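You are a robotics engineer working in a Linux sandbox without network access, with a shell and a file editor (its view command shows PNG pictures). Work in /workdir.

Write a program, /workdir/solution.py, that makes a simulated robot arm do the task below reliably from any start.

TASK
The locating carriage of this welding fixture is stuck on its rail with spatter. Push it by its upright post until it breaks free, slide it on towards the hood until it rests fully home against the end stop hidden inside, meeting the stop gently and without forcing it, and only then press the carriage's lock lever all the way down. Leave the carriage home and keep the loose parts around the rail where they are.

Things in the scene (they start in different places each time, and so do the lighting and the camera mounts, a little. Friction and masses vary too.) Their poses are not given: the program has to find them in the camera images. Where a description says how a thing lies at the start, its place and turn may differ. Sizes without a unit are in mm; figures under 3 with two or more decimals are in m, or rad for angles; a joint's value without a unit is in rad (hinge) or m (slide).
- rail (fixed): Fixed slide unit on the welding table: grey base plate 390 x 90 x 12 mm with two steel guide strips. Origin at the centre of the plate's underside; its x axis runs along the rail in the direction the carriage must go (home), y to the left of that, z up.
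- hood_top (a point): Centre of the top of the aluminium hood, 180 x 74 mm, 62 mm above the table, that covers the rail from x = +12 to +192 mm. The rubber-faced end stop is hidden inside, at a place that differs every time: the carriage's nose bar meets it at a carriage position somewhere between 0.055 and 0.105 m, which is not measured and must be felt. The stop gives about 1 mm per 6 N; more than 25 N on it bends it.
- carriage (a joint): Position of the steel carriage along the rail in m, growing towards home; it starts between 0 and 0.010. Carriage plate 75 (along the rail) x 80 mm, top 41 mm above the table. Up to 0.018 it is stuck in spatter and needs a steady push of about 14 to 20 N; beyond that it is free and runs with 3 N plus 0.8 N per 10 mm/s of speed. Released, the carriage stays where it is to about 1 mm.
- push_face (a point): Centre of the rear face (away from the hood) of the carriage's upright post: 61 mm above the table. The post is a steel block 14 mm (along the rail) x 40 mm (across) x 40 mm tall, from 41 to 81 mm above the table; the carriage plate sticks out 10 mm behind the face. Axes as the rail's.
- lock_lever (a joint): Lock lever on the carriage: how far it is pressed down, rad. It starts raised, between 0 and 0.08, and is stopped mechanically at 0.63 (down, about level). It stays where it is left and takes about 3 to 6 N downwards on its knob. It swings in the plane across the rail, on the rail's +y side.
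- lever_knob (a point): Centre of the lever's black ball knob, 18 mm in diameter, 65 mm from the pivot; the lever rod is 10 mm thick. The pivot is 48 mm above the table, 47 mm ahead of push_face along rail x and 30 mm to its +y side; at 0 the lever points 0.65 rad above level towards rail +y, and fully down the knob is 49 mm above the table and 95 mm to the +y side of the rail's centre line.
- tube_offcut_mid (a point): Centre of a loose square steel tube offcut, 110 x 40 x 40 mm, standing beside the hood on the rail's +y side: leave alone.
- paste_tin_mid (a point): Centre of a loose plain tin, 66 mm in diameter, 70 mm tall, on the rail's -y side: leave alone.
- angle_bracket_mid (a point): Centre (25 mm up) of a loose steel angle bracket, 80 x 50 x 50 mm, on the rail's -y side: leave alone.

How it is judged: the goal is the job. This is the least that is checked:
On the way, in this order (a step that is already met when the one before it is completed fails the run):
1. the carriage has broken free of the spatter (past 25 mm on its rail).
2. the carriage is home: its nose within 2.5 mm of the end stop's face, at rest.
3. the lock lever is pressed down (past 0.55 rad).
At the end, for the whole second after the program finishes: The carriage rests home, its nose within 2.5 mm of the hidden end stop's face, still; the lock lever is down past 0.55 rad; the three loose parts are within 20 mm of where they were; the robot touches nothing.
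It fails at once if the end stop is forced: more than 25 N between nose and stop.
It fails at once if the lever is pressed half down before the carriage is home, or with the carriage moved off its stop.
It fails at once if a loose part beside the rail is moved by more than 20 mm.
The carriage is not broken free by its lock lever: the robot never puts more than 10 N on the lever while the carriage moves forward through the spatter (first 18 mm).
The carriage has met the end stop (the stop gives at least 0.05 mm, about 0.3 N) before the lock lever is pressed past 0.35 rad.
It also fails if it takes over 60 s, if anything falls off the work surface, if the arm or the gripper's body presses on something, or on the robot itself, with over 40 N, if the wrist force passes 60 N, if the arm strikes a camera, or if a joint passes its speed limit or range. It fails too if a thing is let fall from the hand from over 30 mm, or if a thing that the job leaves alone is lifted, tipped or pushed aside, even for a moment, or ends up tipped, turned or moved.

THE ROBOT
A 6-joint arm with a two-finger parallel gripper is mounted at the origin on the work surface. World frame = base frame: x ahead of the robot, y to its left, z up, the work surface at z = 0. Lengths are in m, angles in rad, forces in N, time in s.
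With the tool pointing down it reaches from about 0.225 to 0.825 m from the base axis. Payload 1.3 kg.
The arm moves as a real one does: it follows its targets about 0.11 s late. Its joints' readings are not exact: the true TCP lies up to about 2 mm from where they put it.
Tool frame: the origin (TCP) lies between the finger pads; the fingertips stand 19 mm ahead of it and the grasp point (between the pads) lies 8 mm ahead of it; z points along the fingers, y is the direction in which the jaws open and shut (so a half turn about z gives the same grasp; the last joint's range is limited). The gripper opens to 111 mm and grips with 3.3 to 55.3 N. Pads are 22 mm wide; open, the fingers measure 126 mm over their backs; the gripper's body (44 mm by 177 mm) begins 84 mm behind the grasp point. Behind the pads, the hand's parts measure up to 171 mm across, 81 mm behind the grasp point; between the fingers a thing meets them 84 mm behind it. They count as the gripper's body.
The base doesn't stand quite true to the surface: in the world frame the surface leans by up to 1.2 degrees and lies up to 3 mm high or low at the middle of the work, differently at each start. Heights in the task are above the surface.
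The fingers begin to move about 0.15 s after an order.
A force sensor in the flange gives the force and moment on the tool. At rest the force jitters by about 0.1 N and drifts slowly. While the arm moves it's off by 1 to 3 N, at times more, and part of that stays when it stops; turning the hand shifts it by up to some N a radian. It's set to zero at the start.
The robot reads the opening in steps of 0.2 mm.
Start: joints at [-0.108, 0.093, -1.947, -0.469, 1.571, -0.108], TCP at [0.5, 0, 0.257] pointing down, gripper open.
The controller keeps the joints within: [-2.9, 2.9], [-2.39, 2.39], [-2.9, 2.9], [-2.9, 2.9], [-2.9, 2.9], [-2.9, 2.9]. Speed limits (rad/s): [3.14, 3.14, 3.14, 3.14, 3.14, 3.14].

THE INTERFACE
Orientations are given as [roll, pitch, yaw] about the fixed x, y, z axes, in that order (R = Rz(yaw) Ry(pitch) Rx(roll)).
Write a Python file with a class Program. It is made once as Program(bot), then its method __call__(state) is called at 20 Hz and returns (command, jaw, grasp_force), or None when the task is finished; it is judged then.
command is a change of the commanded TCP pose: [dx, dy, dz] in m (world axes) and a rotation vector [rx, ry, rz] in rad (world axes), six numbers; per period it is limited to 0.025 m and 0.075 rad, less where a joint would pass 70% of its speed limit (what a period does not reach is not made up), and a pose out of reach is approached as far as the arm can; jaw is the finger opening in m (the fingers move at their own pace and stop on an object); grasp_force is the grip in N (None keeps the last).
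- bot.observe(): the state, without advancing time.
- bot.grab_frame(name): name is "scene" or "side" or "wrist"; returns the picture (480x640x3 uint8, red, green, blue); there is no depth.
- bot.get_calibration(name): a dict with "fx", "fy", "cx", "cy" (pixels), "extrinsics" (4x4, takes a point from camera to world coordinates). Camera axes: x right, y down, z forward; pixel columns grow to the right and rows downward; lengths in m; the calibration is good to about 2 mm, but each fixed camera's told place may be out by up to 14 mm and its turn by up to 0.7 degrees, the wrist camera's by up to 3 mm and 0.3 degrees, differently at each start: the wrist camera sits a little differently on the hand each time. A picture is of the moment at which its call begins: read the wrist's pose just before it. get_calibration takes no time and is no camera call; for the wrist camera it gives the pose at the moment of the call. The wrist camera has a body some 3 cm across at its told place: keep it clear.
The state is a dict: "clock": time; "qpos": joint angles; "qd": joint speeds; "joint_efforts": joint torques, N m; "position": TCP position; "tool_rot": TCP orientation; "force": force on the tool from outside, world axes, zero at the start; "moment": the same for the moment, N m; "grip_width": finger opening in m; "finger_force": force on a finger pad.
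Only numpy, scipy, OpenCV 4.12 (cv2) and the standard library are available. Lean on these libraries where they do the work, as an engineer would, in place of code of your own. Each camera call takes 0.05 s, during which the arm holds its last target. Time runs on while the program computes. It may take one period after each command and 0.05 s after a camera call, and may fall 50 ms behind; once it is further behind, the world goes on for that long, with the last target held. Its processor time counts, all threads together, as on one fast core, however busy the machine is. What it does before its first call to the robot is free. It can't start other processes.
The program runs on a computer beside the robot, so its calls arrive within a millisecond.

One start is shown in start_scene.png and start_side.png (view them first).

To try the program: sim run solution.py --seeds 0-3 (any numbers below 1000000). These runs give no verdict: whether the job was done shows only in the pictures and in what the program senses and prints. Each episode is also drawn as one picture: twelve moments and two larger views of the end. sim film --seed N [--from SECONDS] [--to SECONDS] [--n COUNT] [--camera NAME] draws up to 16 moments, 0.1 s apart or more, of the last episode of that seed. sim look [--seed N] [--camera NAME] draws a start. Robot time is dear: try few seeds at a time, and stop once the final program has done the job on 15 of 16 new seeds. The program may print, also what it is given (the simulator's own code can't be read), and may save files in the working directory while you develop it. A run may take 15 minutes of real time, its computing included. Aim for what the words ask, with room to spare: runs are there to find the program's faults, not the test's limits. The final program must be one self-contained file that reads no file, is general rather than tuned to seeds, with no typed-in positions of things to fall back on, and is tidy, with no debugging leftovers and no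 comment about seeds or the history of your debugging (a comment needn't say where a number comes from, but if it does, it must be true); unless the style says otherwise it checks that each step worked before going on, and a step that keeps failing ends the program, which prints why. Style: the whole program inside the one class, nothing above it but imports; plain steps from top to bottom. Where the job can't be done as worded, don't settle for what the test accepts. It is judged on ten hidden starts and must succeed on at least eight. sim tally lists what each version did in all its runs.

View /workdir/start_scene.png

View /workdir/start_side.png

```bash
cd /workdir; ls -la; sim --help; sim run --help; sim look --help; sim film --help; python3 -V; nproc
```

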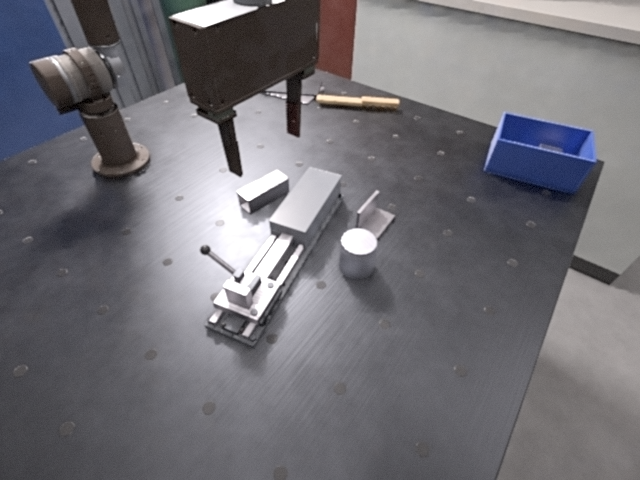

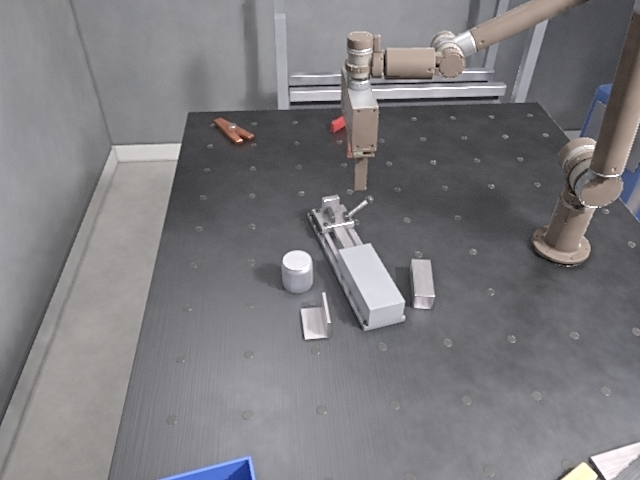

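```text
total 768
drwxr-xr-x  3 agent agent   4096 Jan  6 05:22 .
drwxr-xr-x 23 root  root    4096 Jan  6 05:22 ..
drwxr-xr-x  2 agent agent   4096 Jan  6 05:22 pics
-rw-r--r--  1 agent agent 397725 Jan  1  1970 start_scene.png
-rw-r--r--  1 agent agent 370984 Jan  1  1970 start_side.png
usage: sim [-h] {run,look,film,tally} ...

positional arguments:
  {run,look,film,tally}

options:
  -h, --help            show this help message and exit
usage: sim run [-h] [--seeds SEEDS] [--film] program

positional arguments:
  program

options:
  -h, --help     show this help message and exit
  --seeds SEEDS
  --film
usage: sim look [-h] [--seed SEED] [--camera CAMERA]

options:
  -h, --help       show this help message and exit
  --seed SEED
  --camera CAMERA
usage: sim film [-h] [--seed SEED] [--from START] [--to STOP] [--n N]
                [--camera CAMERA]

options:
  -h, --help       show this help message and exit
  --seed SEED
  --from START
  --to STOP
  --n N
  --camera CAMERA
Python 3.13.15
4
```

```bash
cd /workdir; for s in 1 2 3 4 5 6; do for c in scene side wrist; do sim look --seed $s --camera $c; done; done; ls pics; sim tally
```

```text
picture: /workdir/pics/look_1.png
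picture: /workdir/pics/look_2.png
picture: /workdir/pics/look_3.png
picture: /workdir/pics/look_4.png
picture: /workdir/pics/look_5.png
picture: /workdir/pics/look_6.png
picture: /workdir/pics/look_7.png
picture: /workdir/pics/look_8.png
picture: /workdir/pics/look_9.png
picture: /workdir/pics/look_10.png
picture: /workdir/pics/look_11.png
picture: /workdir/pics/look_12.png
picture: /workdir/pics/look_13.png
picture: /workdir/pics/look_14.png
picture: /workdir/pics/look_15.png
picture: /workdir/pics/look_16.png
picture: /workdir/pics/look_17.png
picture: /workdir/pics/look_18.png
look_1.png
look_10.png
look_11.png
look_12.png
look_13.png
look_14.png
look_15.png
look_16.png
look_17.png
look_18.png
look_2.png
look_3.png
look_4.png
look_5.png
look_6.png
look_7.png
look_8.png
look_9.png
no runs yet
```

```bash
cd /workdir; python3 -c "
import cv2,numpy as np
for k in range(2):
    rows=[np.hstack([cv2.imread(f'pics/look_{(k*3+r)*3+c+1}.png') for c in range(3)]) for r in range(3)]
    cv2.imwrite(f'm{k}.png',np.vstack(rows))
"
```

View /workdir/m0.png

View /workdir/m1.png

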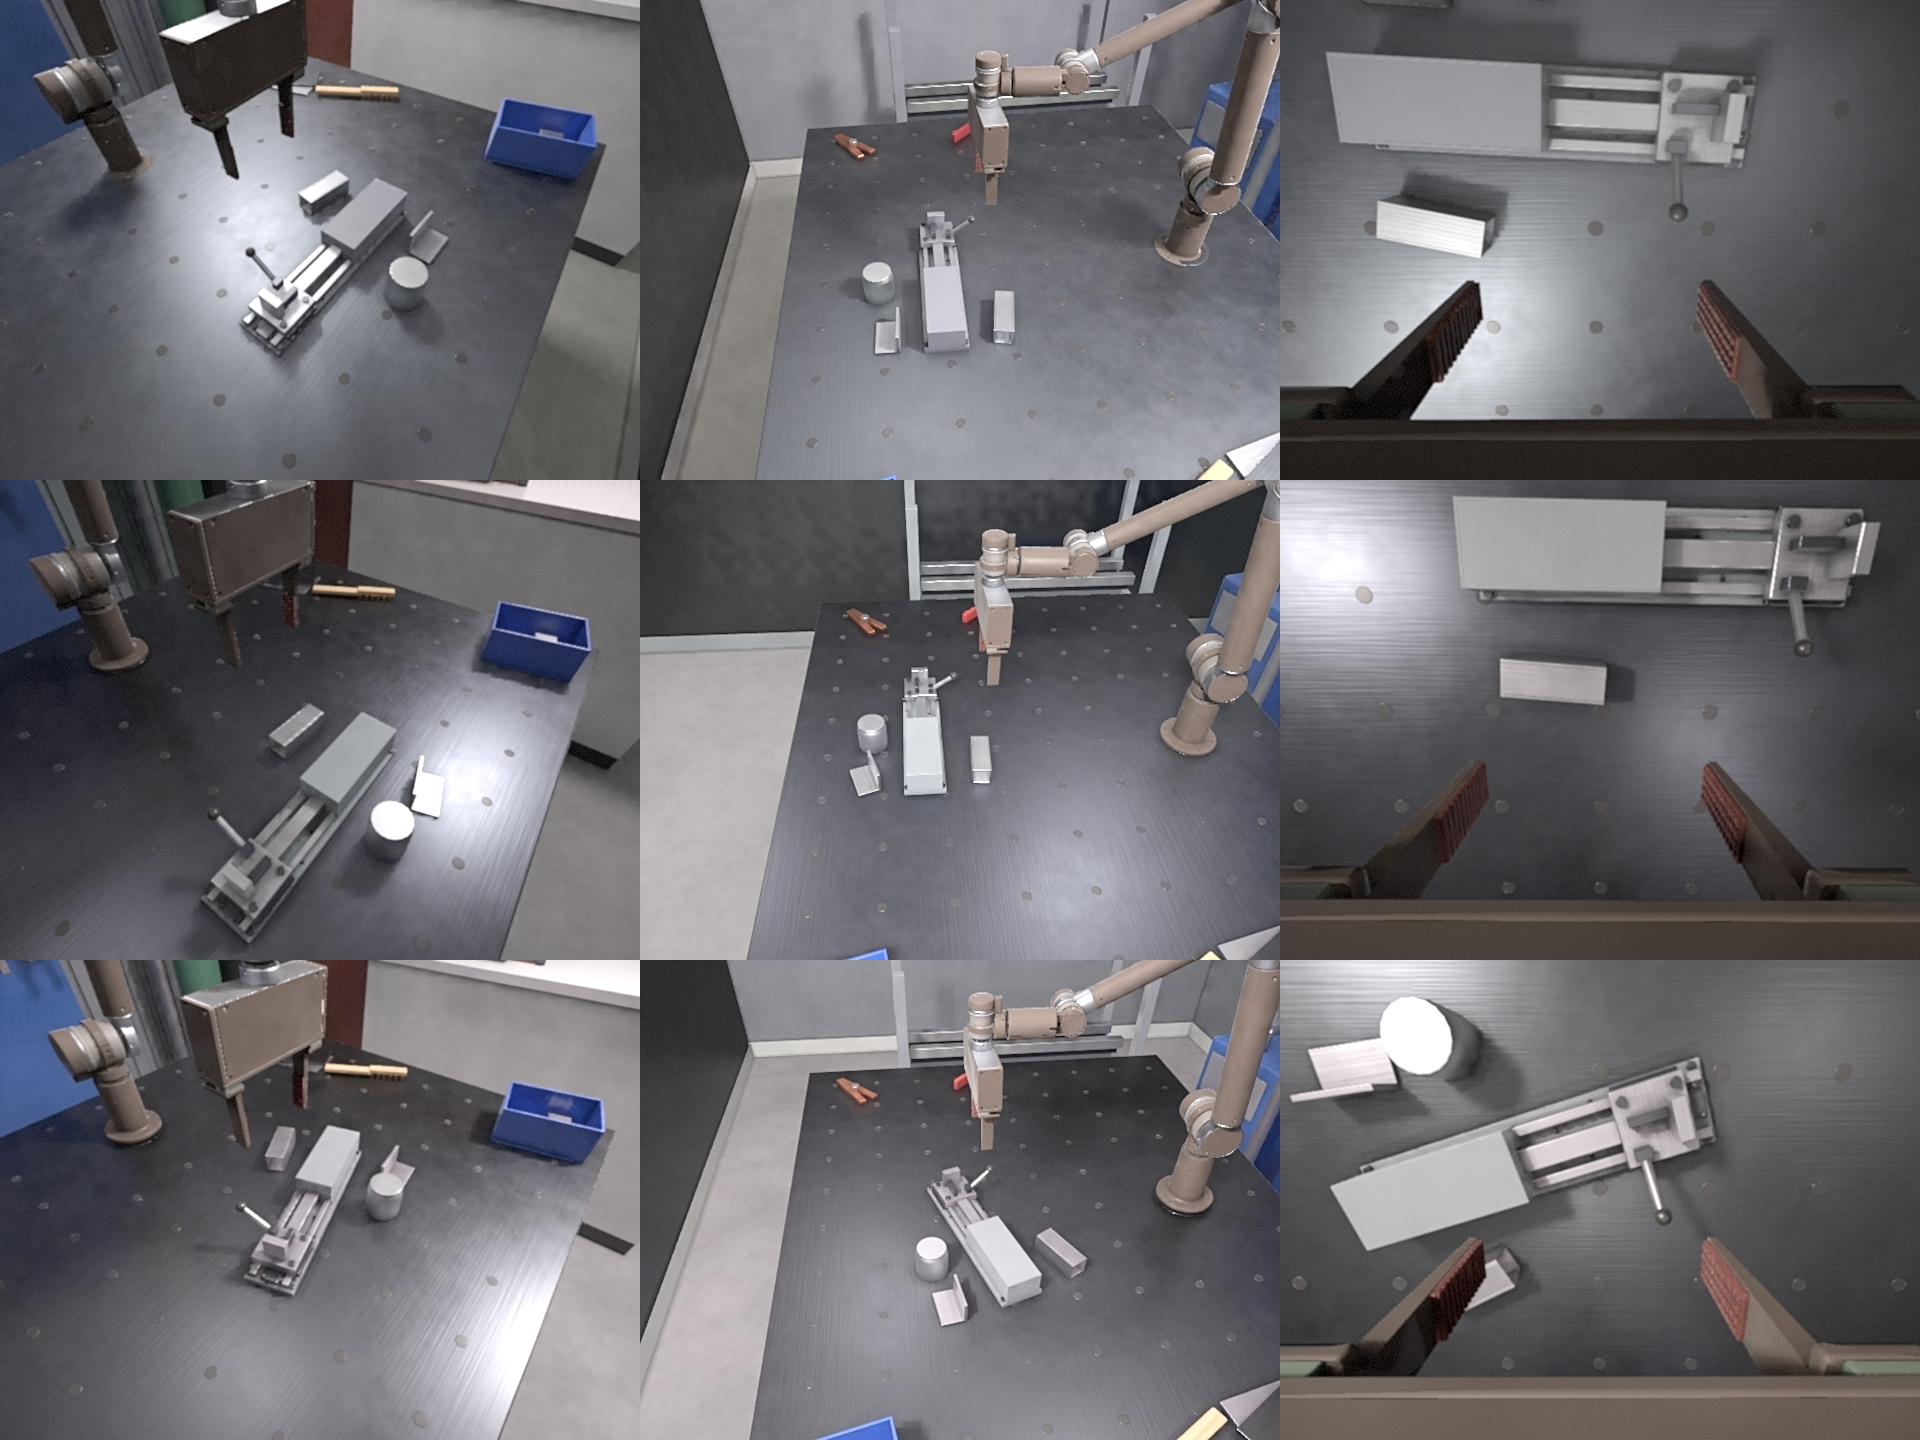

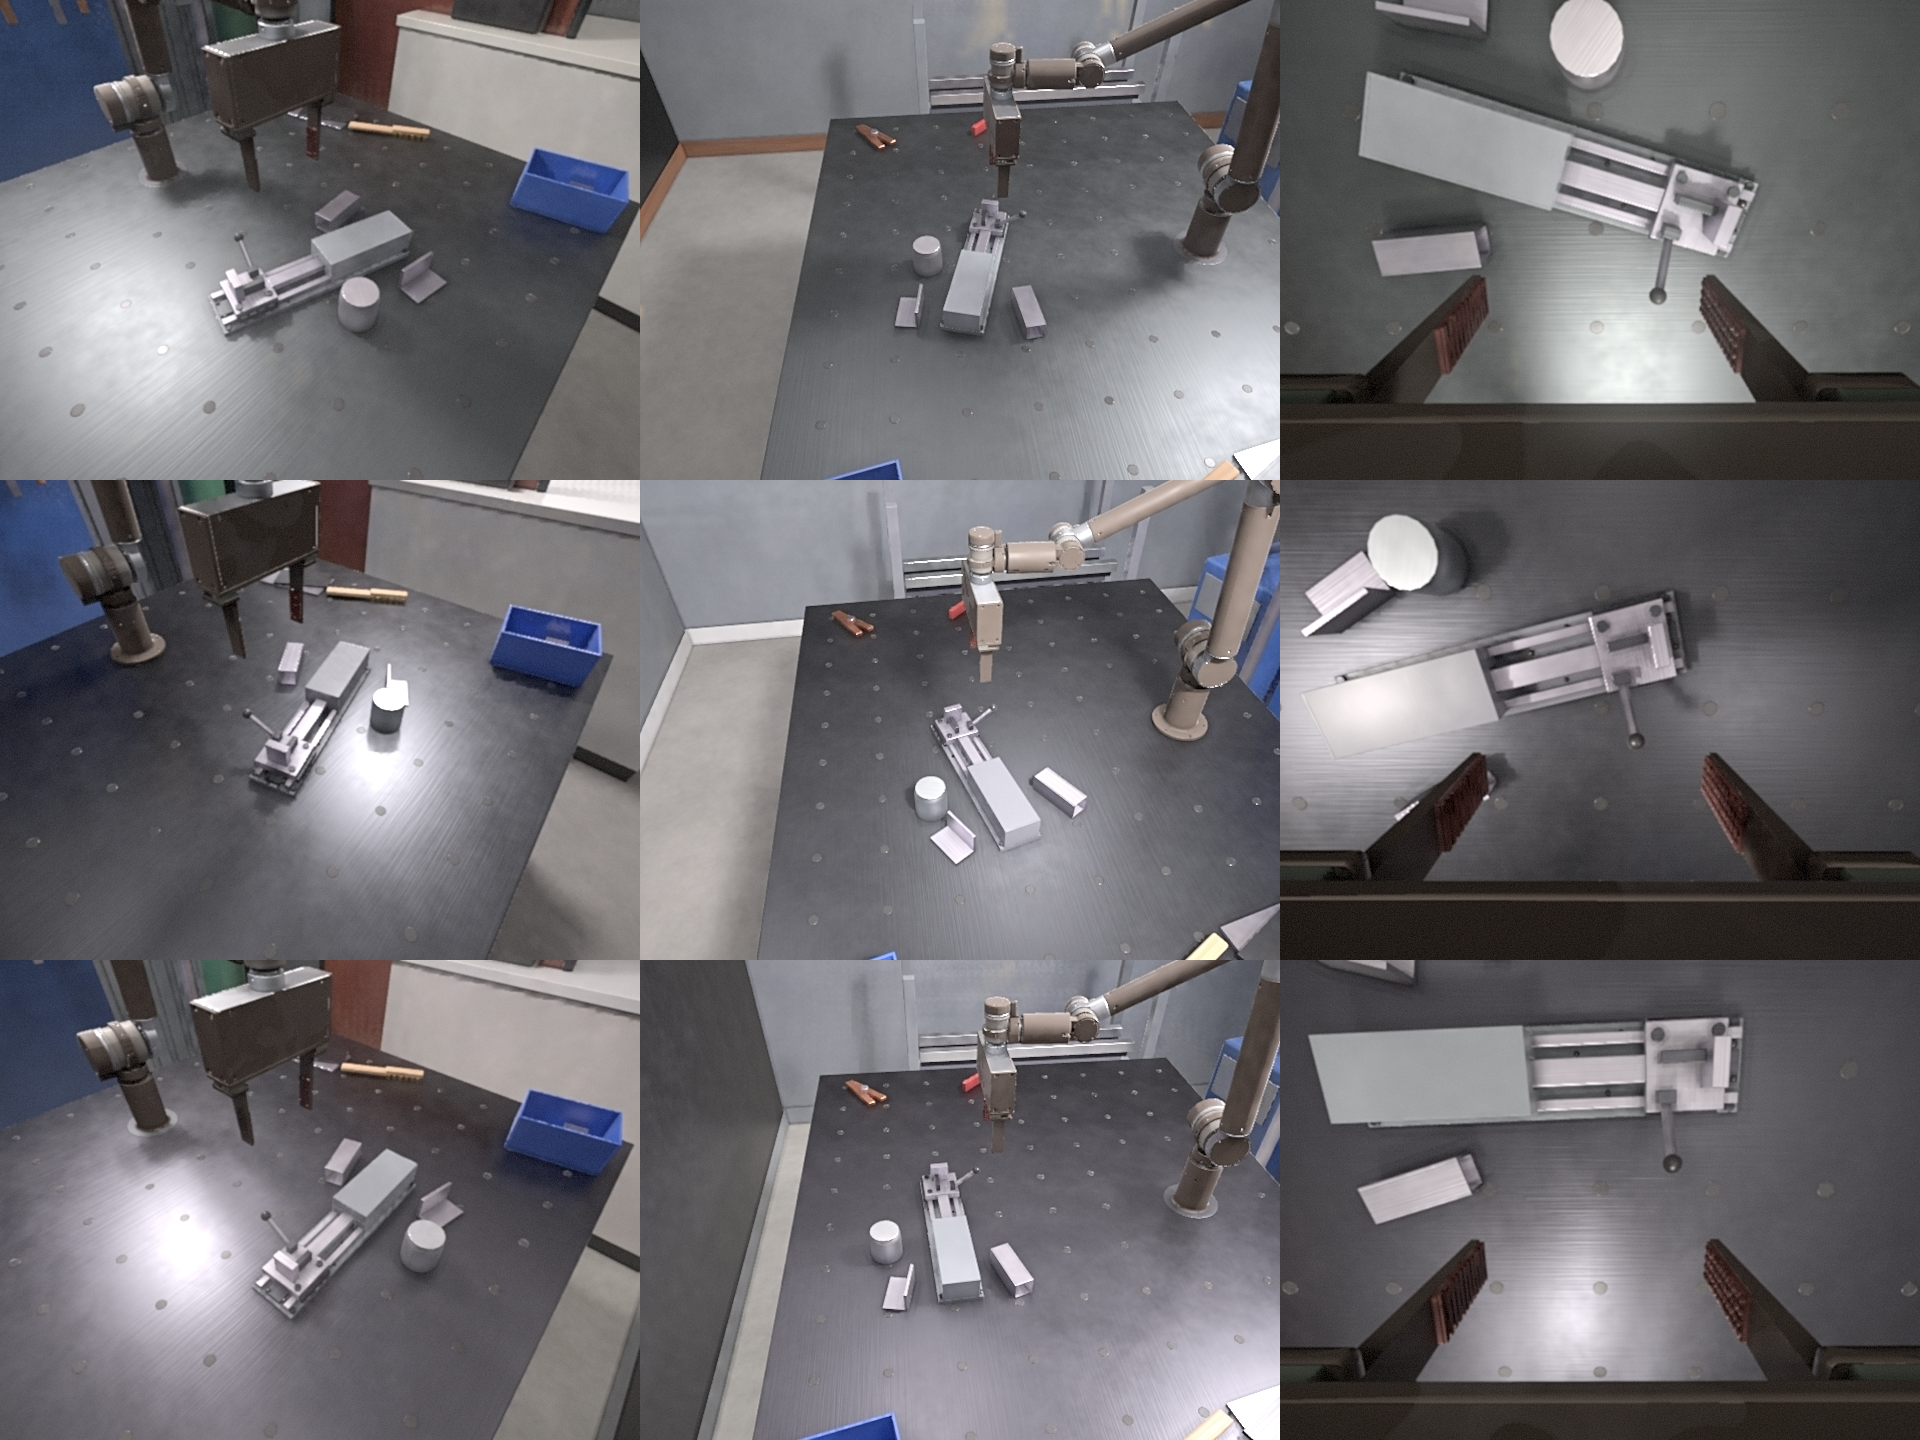

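```bash
cd /workdir; mkdir -p data; cat > cap.py <<'E'
import numpy as np, pickle, time, os
class Program:
    def __init__(s,bot):
        s.bot=bot; s.g=s.run(); s.rec=[]
    def __call__(s,st):
        s.st=st
        return next(s.g,None)
    def snap(s,n):
        st=s.bot.observe(); c=s.bot.get_calibration(n); s.rec.append((n,st,c,s.bot.grab_frame(n)))
    def run(s):
        for n in ('scene','side','wrist'): s.snap(n)
        np.set_printoptions(precision=4,suppress=True)
        print(s.rec[2][1],s.rec[2][2])
        for d in ([0.0,0,0.06],[0.06,-0.1,-0.1]):
            for i in range(14): yield (np.r_[np.array(d)/14,0,0,0],0.0,20)
            for i in range(8): yield (np.zeros(6),0.0,20)
            s.snap('wrist'); print(s.st['position'],s.st['force'],s.st['grip_width'])
        s.snap('side');s.snap('scene')
        pickle.dump(s.rec,open(f'data/cap_{len(os.listdir("data")):02d}.pkl','wb'))
E
sim run cap.py --seeds 1-3; ls data
```

```text
seed 1: ran (3.85 s)
  peaks (forces smoothed over 0.04 s; joint_speed as a share of its limit): {'wrist_N': 2.93, 'joint_speed': 0.22}
  printed:
    {'clock': 0.1, 'qpos': array([-0.1075,  0.1052, -1.9555, -0.4576,  1.5694, -0.1076]), 'qd': array([-0.0027,  0.004 , -0.0006, -0.0048, -0.002 ,  0.0009]), 'joint_efforts': array([ -0.0113, -10.557 ,   8.1189,  -1.8183,  -0.0096,  -0.0003]), 'position': array([0.4951, 0.0003, 0.2458]), 'tool_rot': array([-3.1395,  0.0323,  0.0002]), 'force': array([-0.3397,  0.2288, -2.2715]), 'moment': array([ 0.0097,  0.0342, -0.0145]), 'finger_force': 0.0, 'grip_width': 0.1111} {'fx': 347.83727653192597, 'fy': 347.83727653192597, 'cx': 321.35856935422953, 'cy': 237.43127141904404, 'extrinsics': array([[ 0.0006, -0.9502, -0.3117,  0.58  ],
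           [-1.    , -0.0012,  0.0019, -0.0041],
           [-0.0022,  0.3117, -0.9502,  0.388 ],
           [ 0.    ,  0.    ,  0.    ,  1.    ]])}
    [0.4997 0.     0.3172] [ 0.009   0.0779 -0.3936] 0.000404
    [ 0.5608 -0.0963  0.2191] [-0.1938  0.3435 -0.2117] 0.000404
seed 2: ran (3.85 s)
  peaks (forces smoothed over 0.04 s; joint_speed as a share of its limit): {'wrist_N': 2.79, 'joint_speed': 0.25}
  printed:
    {'clock': 0.1, 'qpos': array([-0.1033,  0.0928, -1.9474, -0.4594,  1.5766, -0.1077]), 'qd': array([-0.0019,  0.0006,  0.0024,  0.0014, -0.0034, -0.0002]), 'joint_efforts': array([ -0.1411, -16.5424,  12.0284,  -1.6289,  -0.0023,   0.0044]), 'position': array([0.498 , 0.0036, 0.2559]), 'tool_rot': array([-3.1347,  0.0094,  0.0044]), 'force': array([ 0.0348, -0.0012, -0.276 ]), 'moment': array([-0.0004, -0.0028, -0.0008]), 'finger_force': 0.0, 'grip_width': 0.1111} {'fx': 347.83727653192597, 'fy': 347.83727653192597, 'cx': 321.35856935422953, 'cy': 237.43127141904404, 'extrinsics': array([[ 0.0048, -0.9571, -0.2898,  0.5796],
           [-1.    , -0.0066,  0.0052, -0.0012],
           [-0.0069,  0.2898, -0.9571,  0.4   ],
           [ 0.    ,  0.    ,  0.    ,  1.    ]])}
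    [ 0.4998 -0.      0.3173] [-0.1124 -0.0778  0.0146] 0.000404
    [ 0.5596 -0.1014  0.2191] [-0.7077 -0.4928  0.3446] 0.000404
seed 3: ran (3.85 s)
  peaks (forces smoothed over 0.04 s; joint_speed as a share of its limit): {'wrist_N': 2.85, 'joint_speed': 0.26}
  printed:
    {'clock': 0.1, 'qpos': array([-0.1064,  0.1047, -1.9484, -0.4584,  1.5766, -0.1076]), 'qd': array([-0.0017,  0.0044, -0.0076,  0.0198, -0.0016, -0.0003]), 'joint_efforts': array([ -0.0385, -10.9201,  11.443 ,  -1.8514,   0.0059,  -0.0007]), 'position': array([0.498 , 0.002 , 0.2494]), 'tool_rot': array([-3.1333,  0.0231,  0.0013]), 'force': array([-0.2296, -0.2993, -0.697 ]), 'moment': array([ 0.0001, -0.0044, -0.0075]), 'finger_force': 0.0, 'grip_width': 0.1111} {'fx': 347.83727653192597, 'fy': 347.83727653192597, 'cx': 321.35856935422953, 'cy': 237.43127141904404, 'extrinsics': array([[ 0.0016, -0.953 , -0.303 ,  0.5816],
           [-1.    , -0.0041,  0.0075, -0.0032],
           [-0.0084,  0.3029, -0.953 ,  0.3923],
           [ 0.    ,  0.    ,  0.    ,  1.    ]])}
    [0.4997 0.     0.3173] [-0.0481 -0.1134 -0.5501] 0.000404
    [ 0.5597 -0.101   0.2191] [-0.5543 -1.5426  0.8891] 0.000404
seed 1 drawn, picture: /workdir/pics/film_3_1.png
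seed 2 drawn, picture: /workdir/pics/film_3_2.png
seed 3 drawn, picture: /workdir/pics/film_3_3.png
3 run
cap_00.pkl
cap_01.pkl
cap_02.pkl
```

```bash
cd /workdir; python3 -c "
import cv2,numpy as np,pickle
rows=[]
for k in range(3):
    r=pickle.load(open(f'data/cap_{k:02d}.pkl','rb'))
    rows.append(np.hstack([r[i][3][...,::-1] for i in (2,3,4)]))
    for i in (0,1): print(r[i][2])
cv2.imwrite('m0.png',np.vstack(rows))
r=pickle.load(open(f'data/cap_00.pkl','rb'))
cv2.imwrite('m1.png',cv2.resize(r[4][3][...,::-1],None,fx=2.5,fy=2.5,interpolation=cv2.INTER_CUBIC))
"
```

View /workdir/m0.png

View /workdir/m1.png

```text
{'fx': 359.177487191767, 'fy': 359.177487191767, 'cx': 321.8292909114023, 'cy': 240.3573748936978, 'extrinsics': array([[ 0.81042543,  0.42716056, -0.40092952,  0.83714313],
       [ 0.58536407, -0.61806389,  0.52473415, -0.30422281],
       [-0.02365433, -0.65994764, -0.75093914,  0.53161612],
       [ 0.        ,  0.        ,  0.        ,  1.        ]])}
{'fx': 529.3268346522058, 'fy': 529.3268346522058, 'cx': 318.83248896139617, 'cy': 251.13543980352514, 'extrinsics': array([[-0.98954276,  0.08098033, -0.1193621 ,  0.68851678],
       [ 0.14316323,  0.65232838, -0.74429294,  0.88508503],
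       [ 0.0175902 , -0.75359795, -0.65710023,  0.84116841],
       [ 0.        ,  0.        ,  0.        ,  1.        ]])}
{'fx': 359.177487191767, 'fy': 359.177487191767, 'cx': 321.8292909114023, 'cy': 240.3573748936978, 'extrinsics': array([[ 0.78416872,  0.46384745, -0.41221955,  0.81972118],
       [ 0.62033303, -0.56847798,  0.54038848, -0.29666772],
       [ 0.01632008, -0.67946915, -0.73352255,  0.53170814],
       [ 0.        ,  0.        ,  0.        ,  1.        ]])}
{'fx': 529.3268346522058, 'fy': 529.3268346522058, 'cx': 318.83248896139617, 'cy': 251.13543980352514, 'extrinsics': array([[-0.99133215,  0.0979653 , -0.08754066,  0.65830122],
       [ 0.13071187,  0.66835925, -0.73226383,  0.90086431],
       [-0.01322783, -0.73735928, -0.67537124,  0.84852791],
       [ 0.        ,  0.        ,  0.        ,  1.        ]])}
{'fx': 359.177487191767, 'fy': 359.177487191767, 'cx': 321.8292909114023, 'cy': 240.3573748936978, 'extrinsics': array([[ 0.81064267,  0.43139889, -0.39592104,  0.80878803],
       [ 0.58500044, -0.56763929,  0.57927551, -0.30252585],
       [ 0.02515847, -0.70119942, -0.71252117,  0.52517878],
       [ 0.        ,  0.        ,  0.        ,  1.        ]])}
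{'fx': 529.3268346522058, 'fy': 529.3268346522058, 'cx': 318.83248896139617, 'cy': 251.13543980352514, 'extrinsics': array([[-0.99549152,  0.05910001, -0.07418779,  0.65874951],
       [ 0.09460481,  0.67494198, -0.73178087,  0.88807468],
       [ 0.0068242 , -0.73550017, -0.67749017,  0.86527825],
       [ 0.        ,  0.        ,  0.        ,  1.        ]])}
```

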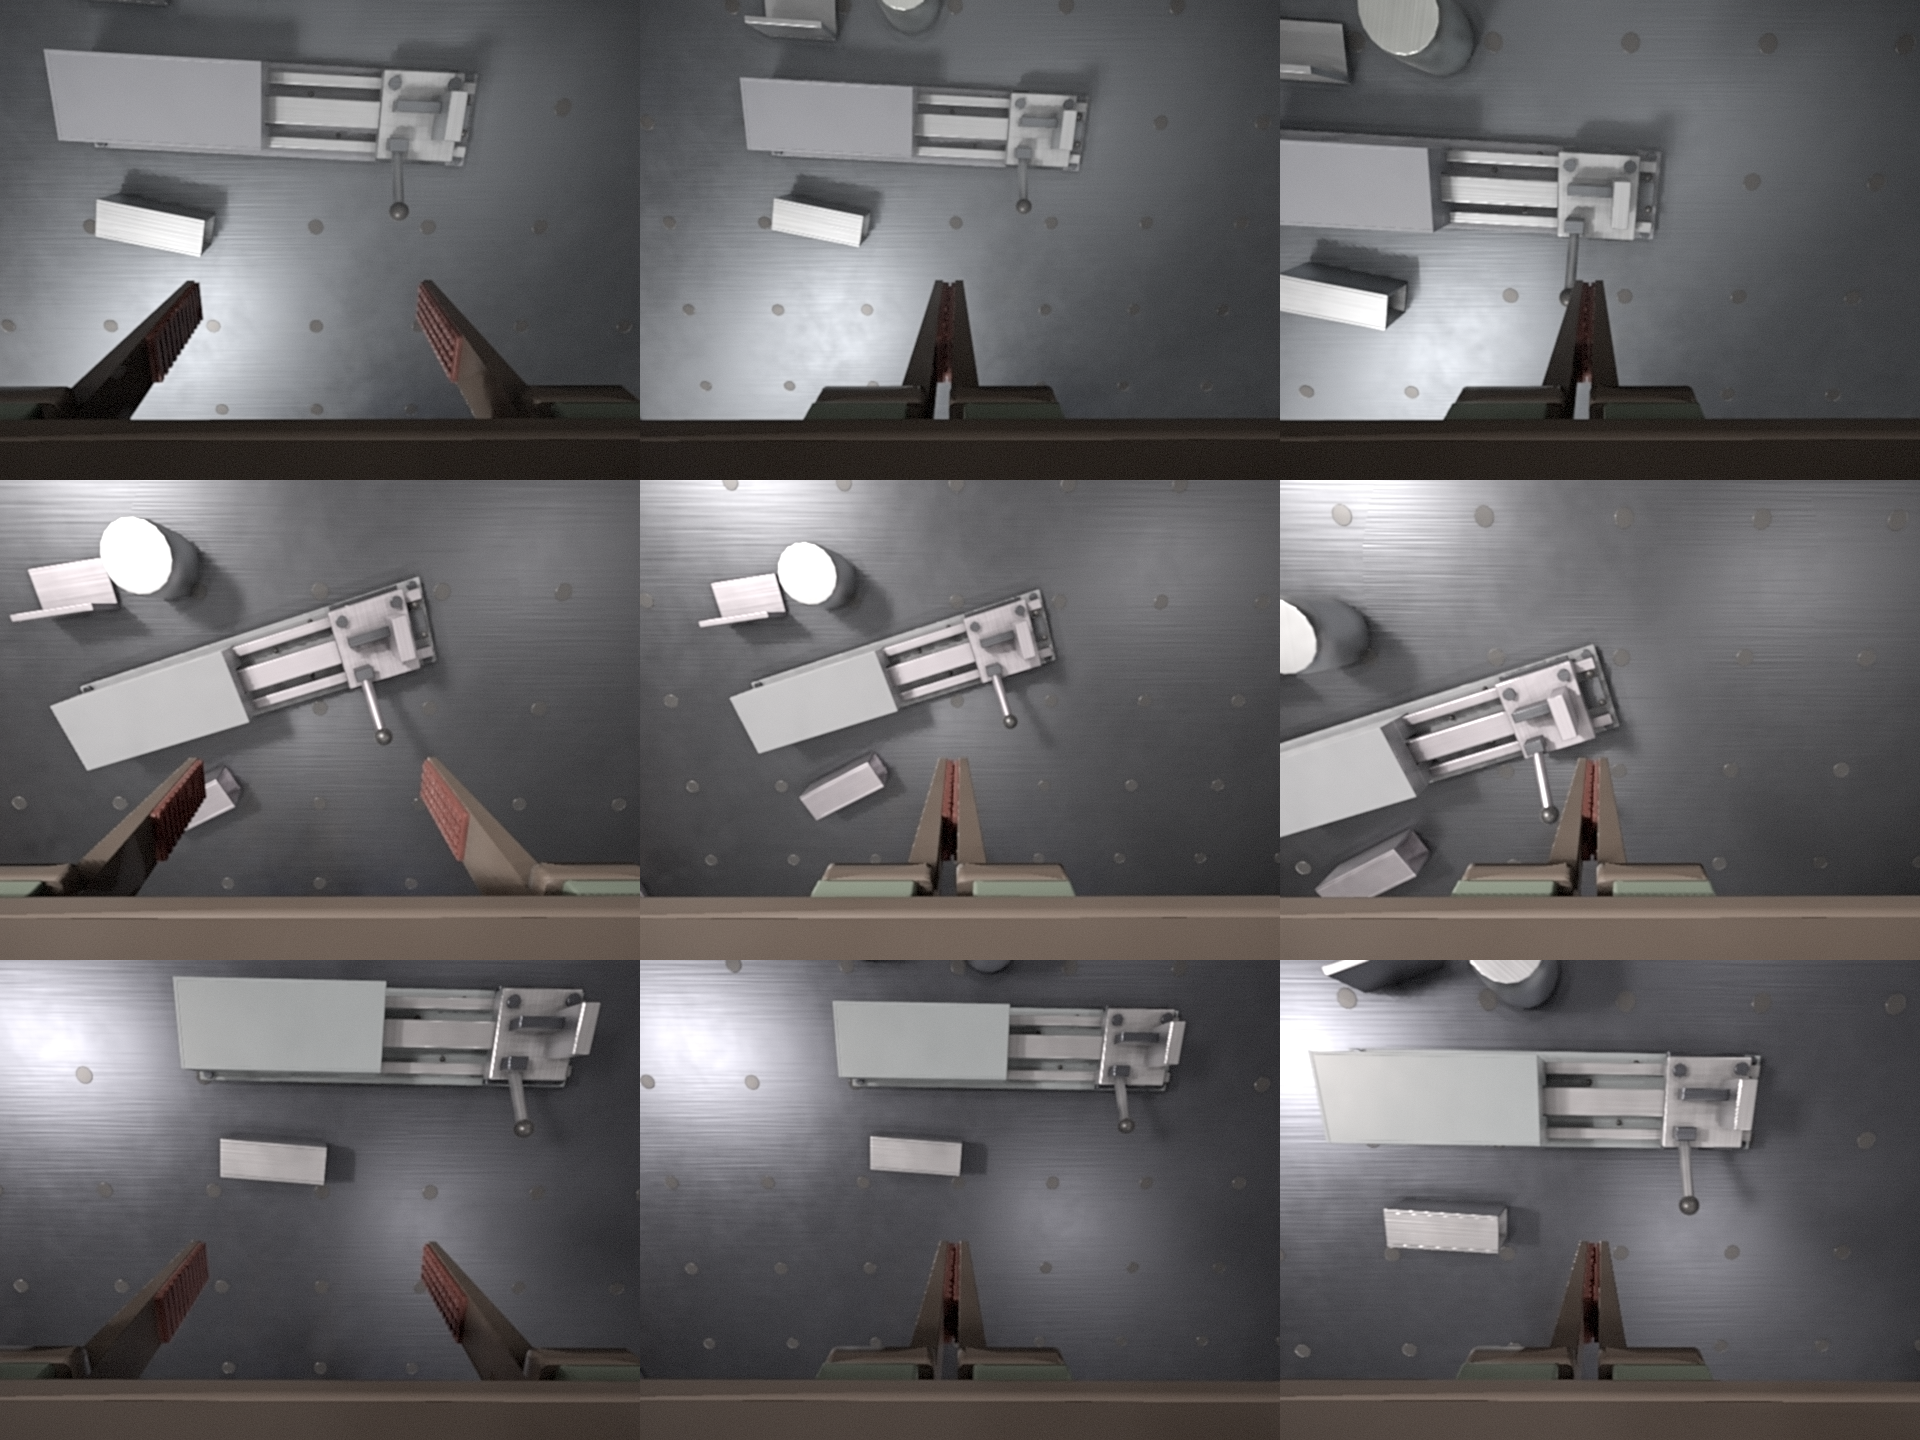

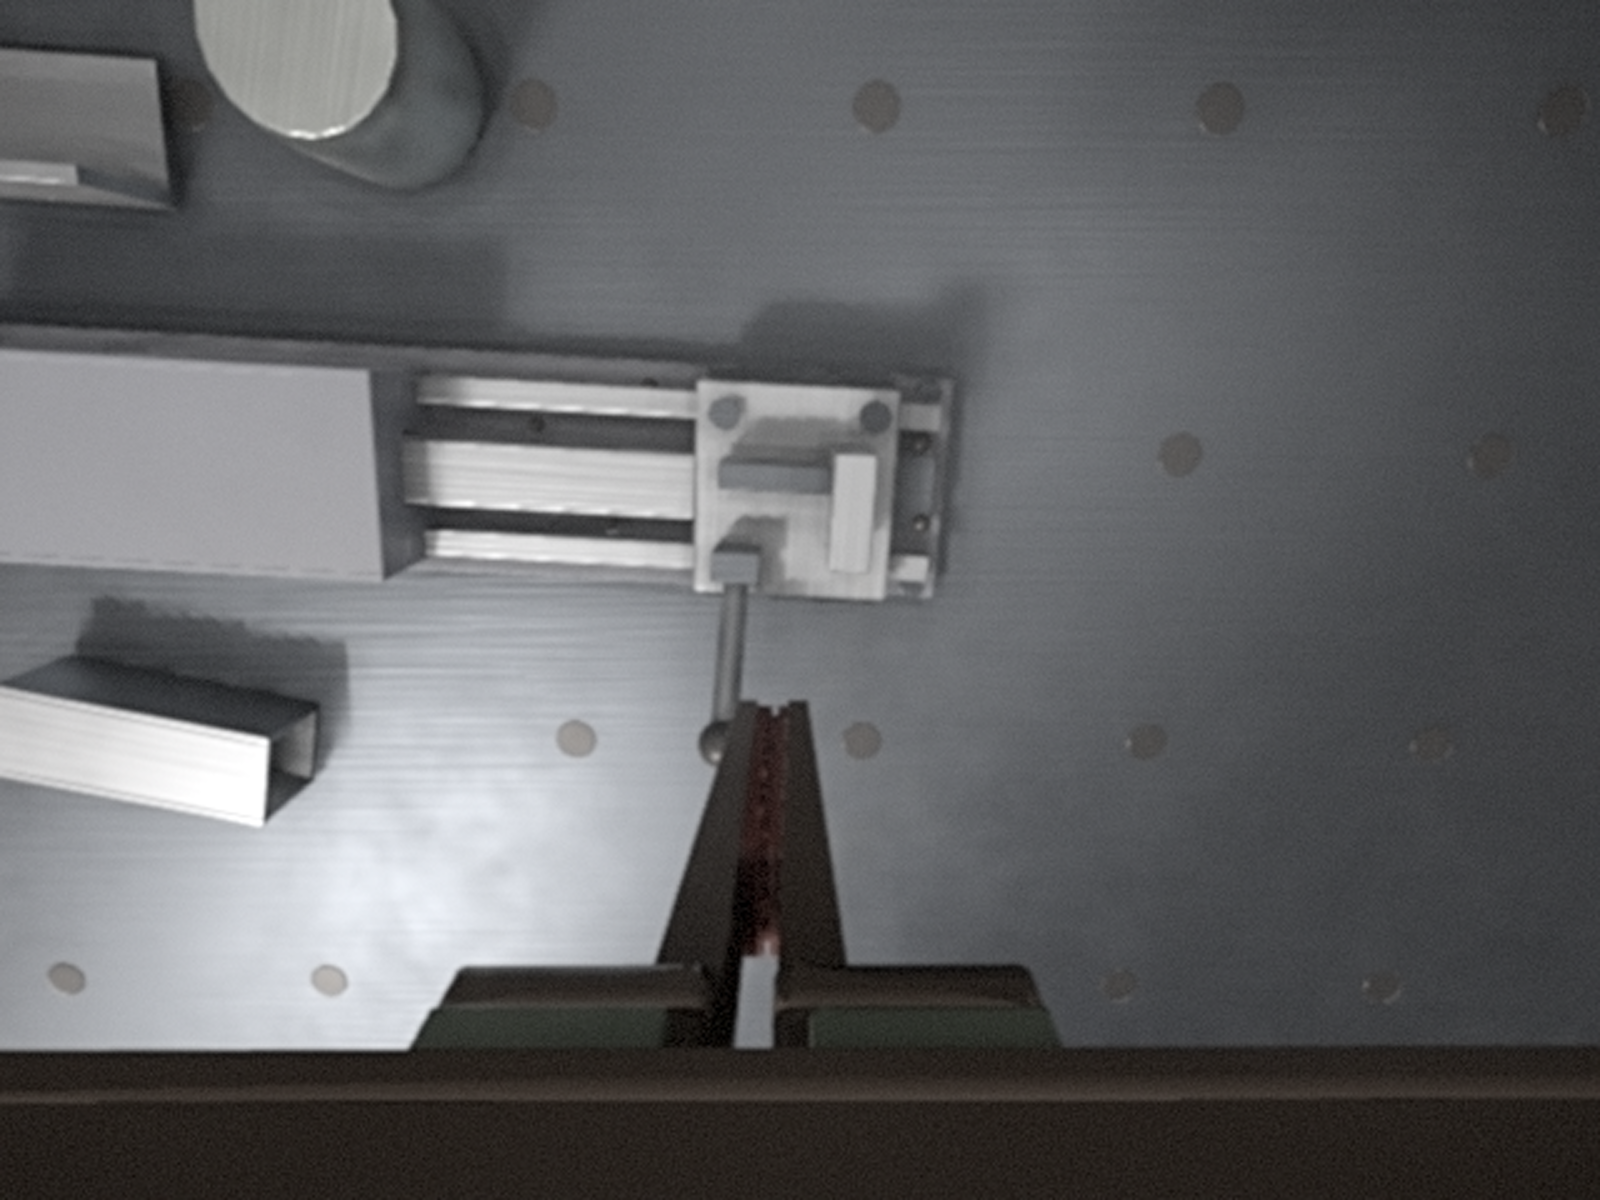

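```bash
cd /workdir; cat > dev1.py <<'E'
import cv2,numpy as np,pickle,time
def Kof(c): return np.array([[c['fx'],0,c['cx']],[0,c['fy'],c['cy']],[0,0,1]])
def P(c): return Kof(c)@np.linalg.inv(c['extrinsics'])[:3]
def rect(img,c,o,yaw,z,res,w,h):
    cs,sn=np.cos(yaw),np.sin(yaw)
    A=np.array([[cs*res,sn*res,0],[sn*res,-cs*res,0],[0,0,z],[0,0,1.]])
    A[:2,2]=o-A[:2,:2]@[w/2,h/2]
    return cv2.warpPerspective(img,P(c)@A,(w,h),flags=cv2.INTER_LINEAR|cv2.WARP_INVERSE_MAP,borderMode=cv2.BORDER_REPLICATE),A
def coarse(img,c):
    g=cv2.GaussianBlur(cv2.cvtColor(img,cv2.COLOR_RGB2GRAY).astype(np.float32),(0,0),1.2)
    best=[]
    for yaw in np.radians(np.arange(0,180,2)):
        r,A=rect(g,c,np.array([.55,0]),yaw,.062,.002,360,360)
        gx=np.abs(cv2.blur(np.clip(cv2.Sobel(r,-1,1,0)/8,-8,8),(1,33)));gy=np.abs(cv2.blur(np.clip(cv2.Sobel(r,-1,0,1)/8,-8,8),(85,1)))
        s=np.sqrt(np.roll(gx,45,1))+np.sqrt(np.roll(gx,-45,1))+np.sqrt(np.roll(gy,18,0))+np.sqrt(np.roll(gy,-19,0))
        _,m,_,l=cv2.minMaxLoc(s); best.append((m,yaw,(A@[*l,1])[:2]))
    return max(best,key=lambda b:b[0])
rows=[]
for k in range(3):
    r=pickle.load(open(f'data/cap_{k:02d}.pkl','rb'))
    t=time.time();m,yaw,o=coarse(r[3][3],r[3][2]);print(m,yaw,o,time.time()-t)
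    o=o-.102*np.array([np.cos(yaw),np.sin(yaw)])
    row=[]
    for z in(.041,.081):
        im,_=rect(r[4][3][...,::-1].copy(),r[4][2],o-.1*np.array([np.cos(yaw),np.sin(yaw)]),yaw,z,.00025,960,600)
        for x in range(0,960,40): cv2.line(im,(x,0),(x,20),(0,0,255)); cv2.putText(im,str(int((x-480)/4-100)),(x,32),0,.35,(0,255,255))
        row.append(im)
    rows.append(np.hstack(row))
cv2.imwrite('m0.png',np.vstack(rows))
E
python3 dev1.py
```

View /workdir/m0.png

```text
11.124978065490723 1.53588974175501 [0.59500116 0.1425163 ] 0.21812725067138672
11.311630249023438 1.8849555921538759 [0.47920805 0.17257027] 0.2109050750732422
11.313708305358887 1.53588974175501 [0.63341583 0.03911266] 0.1616344451904297
```

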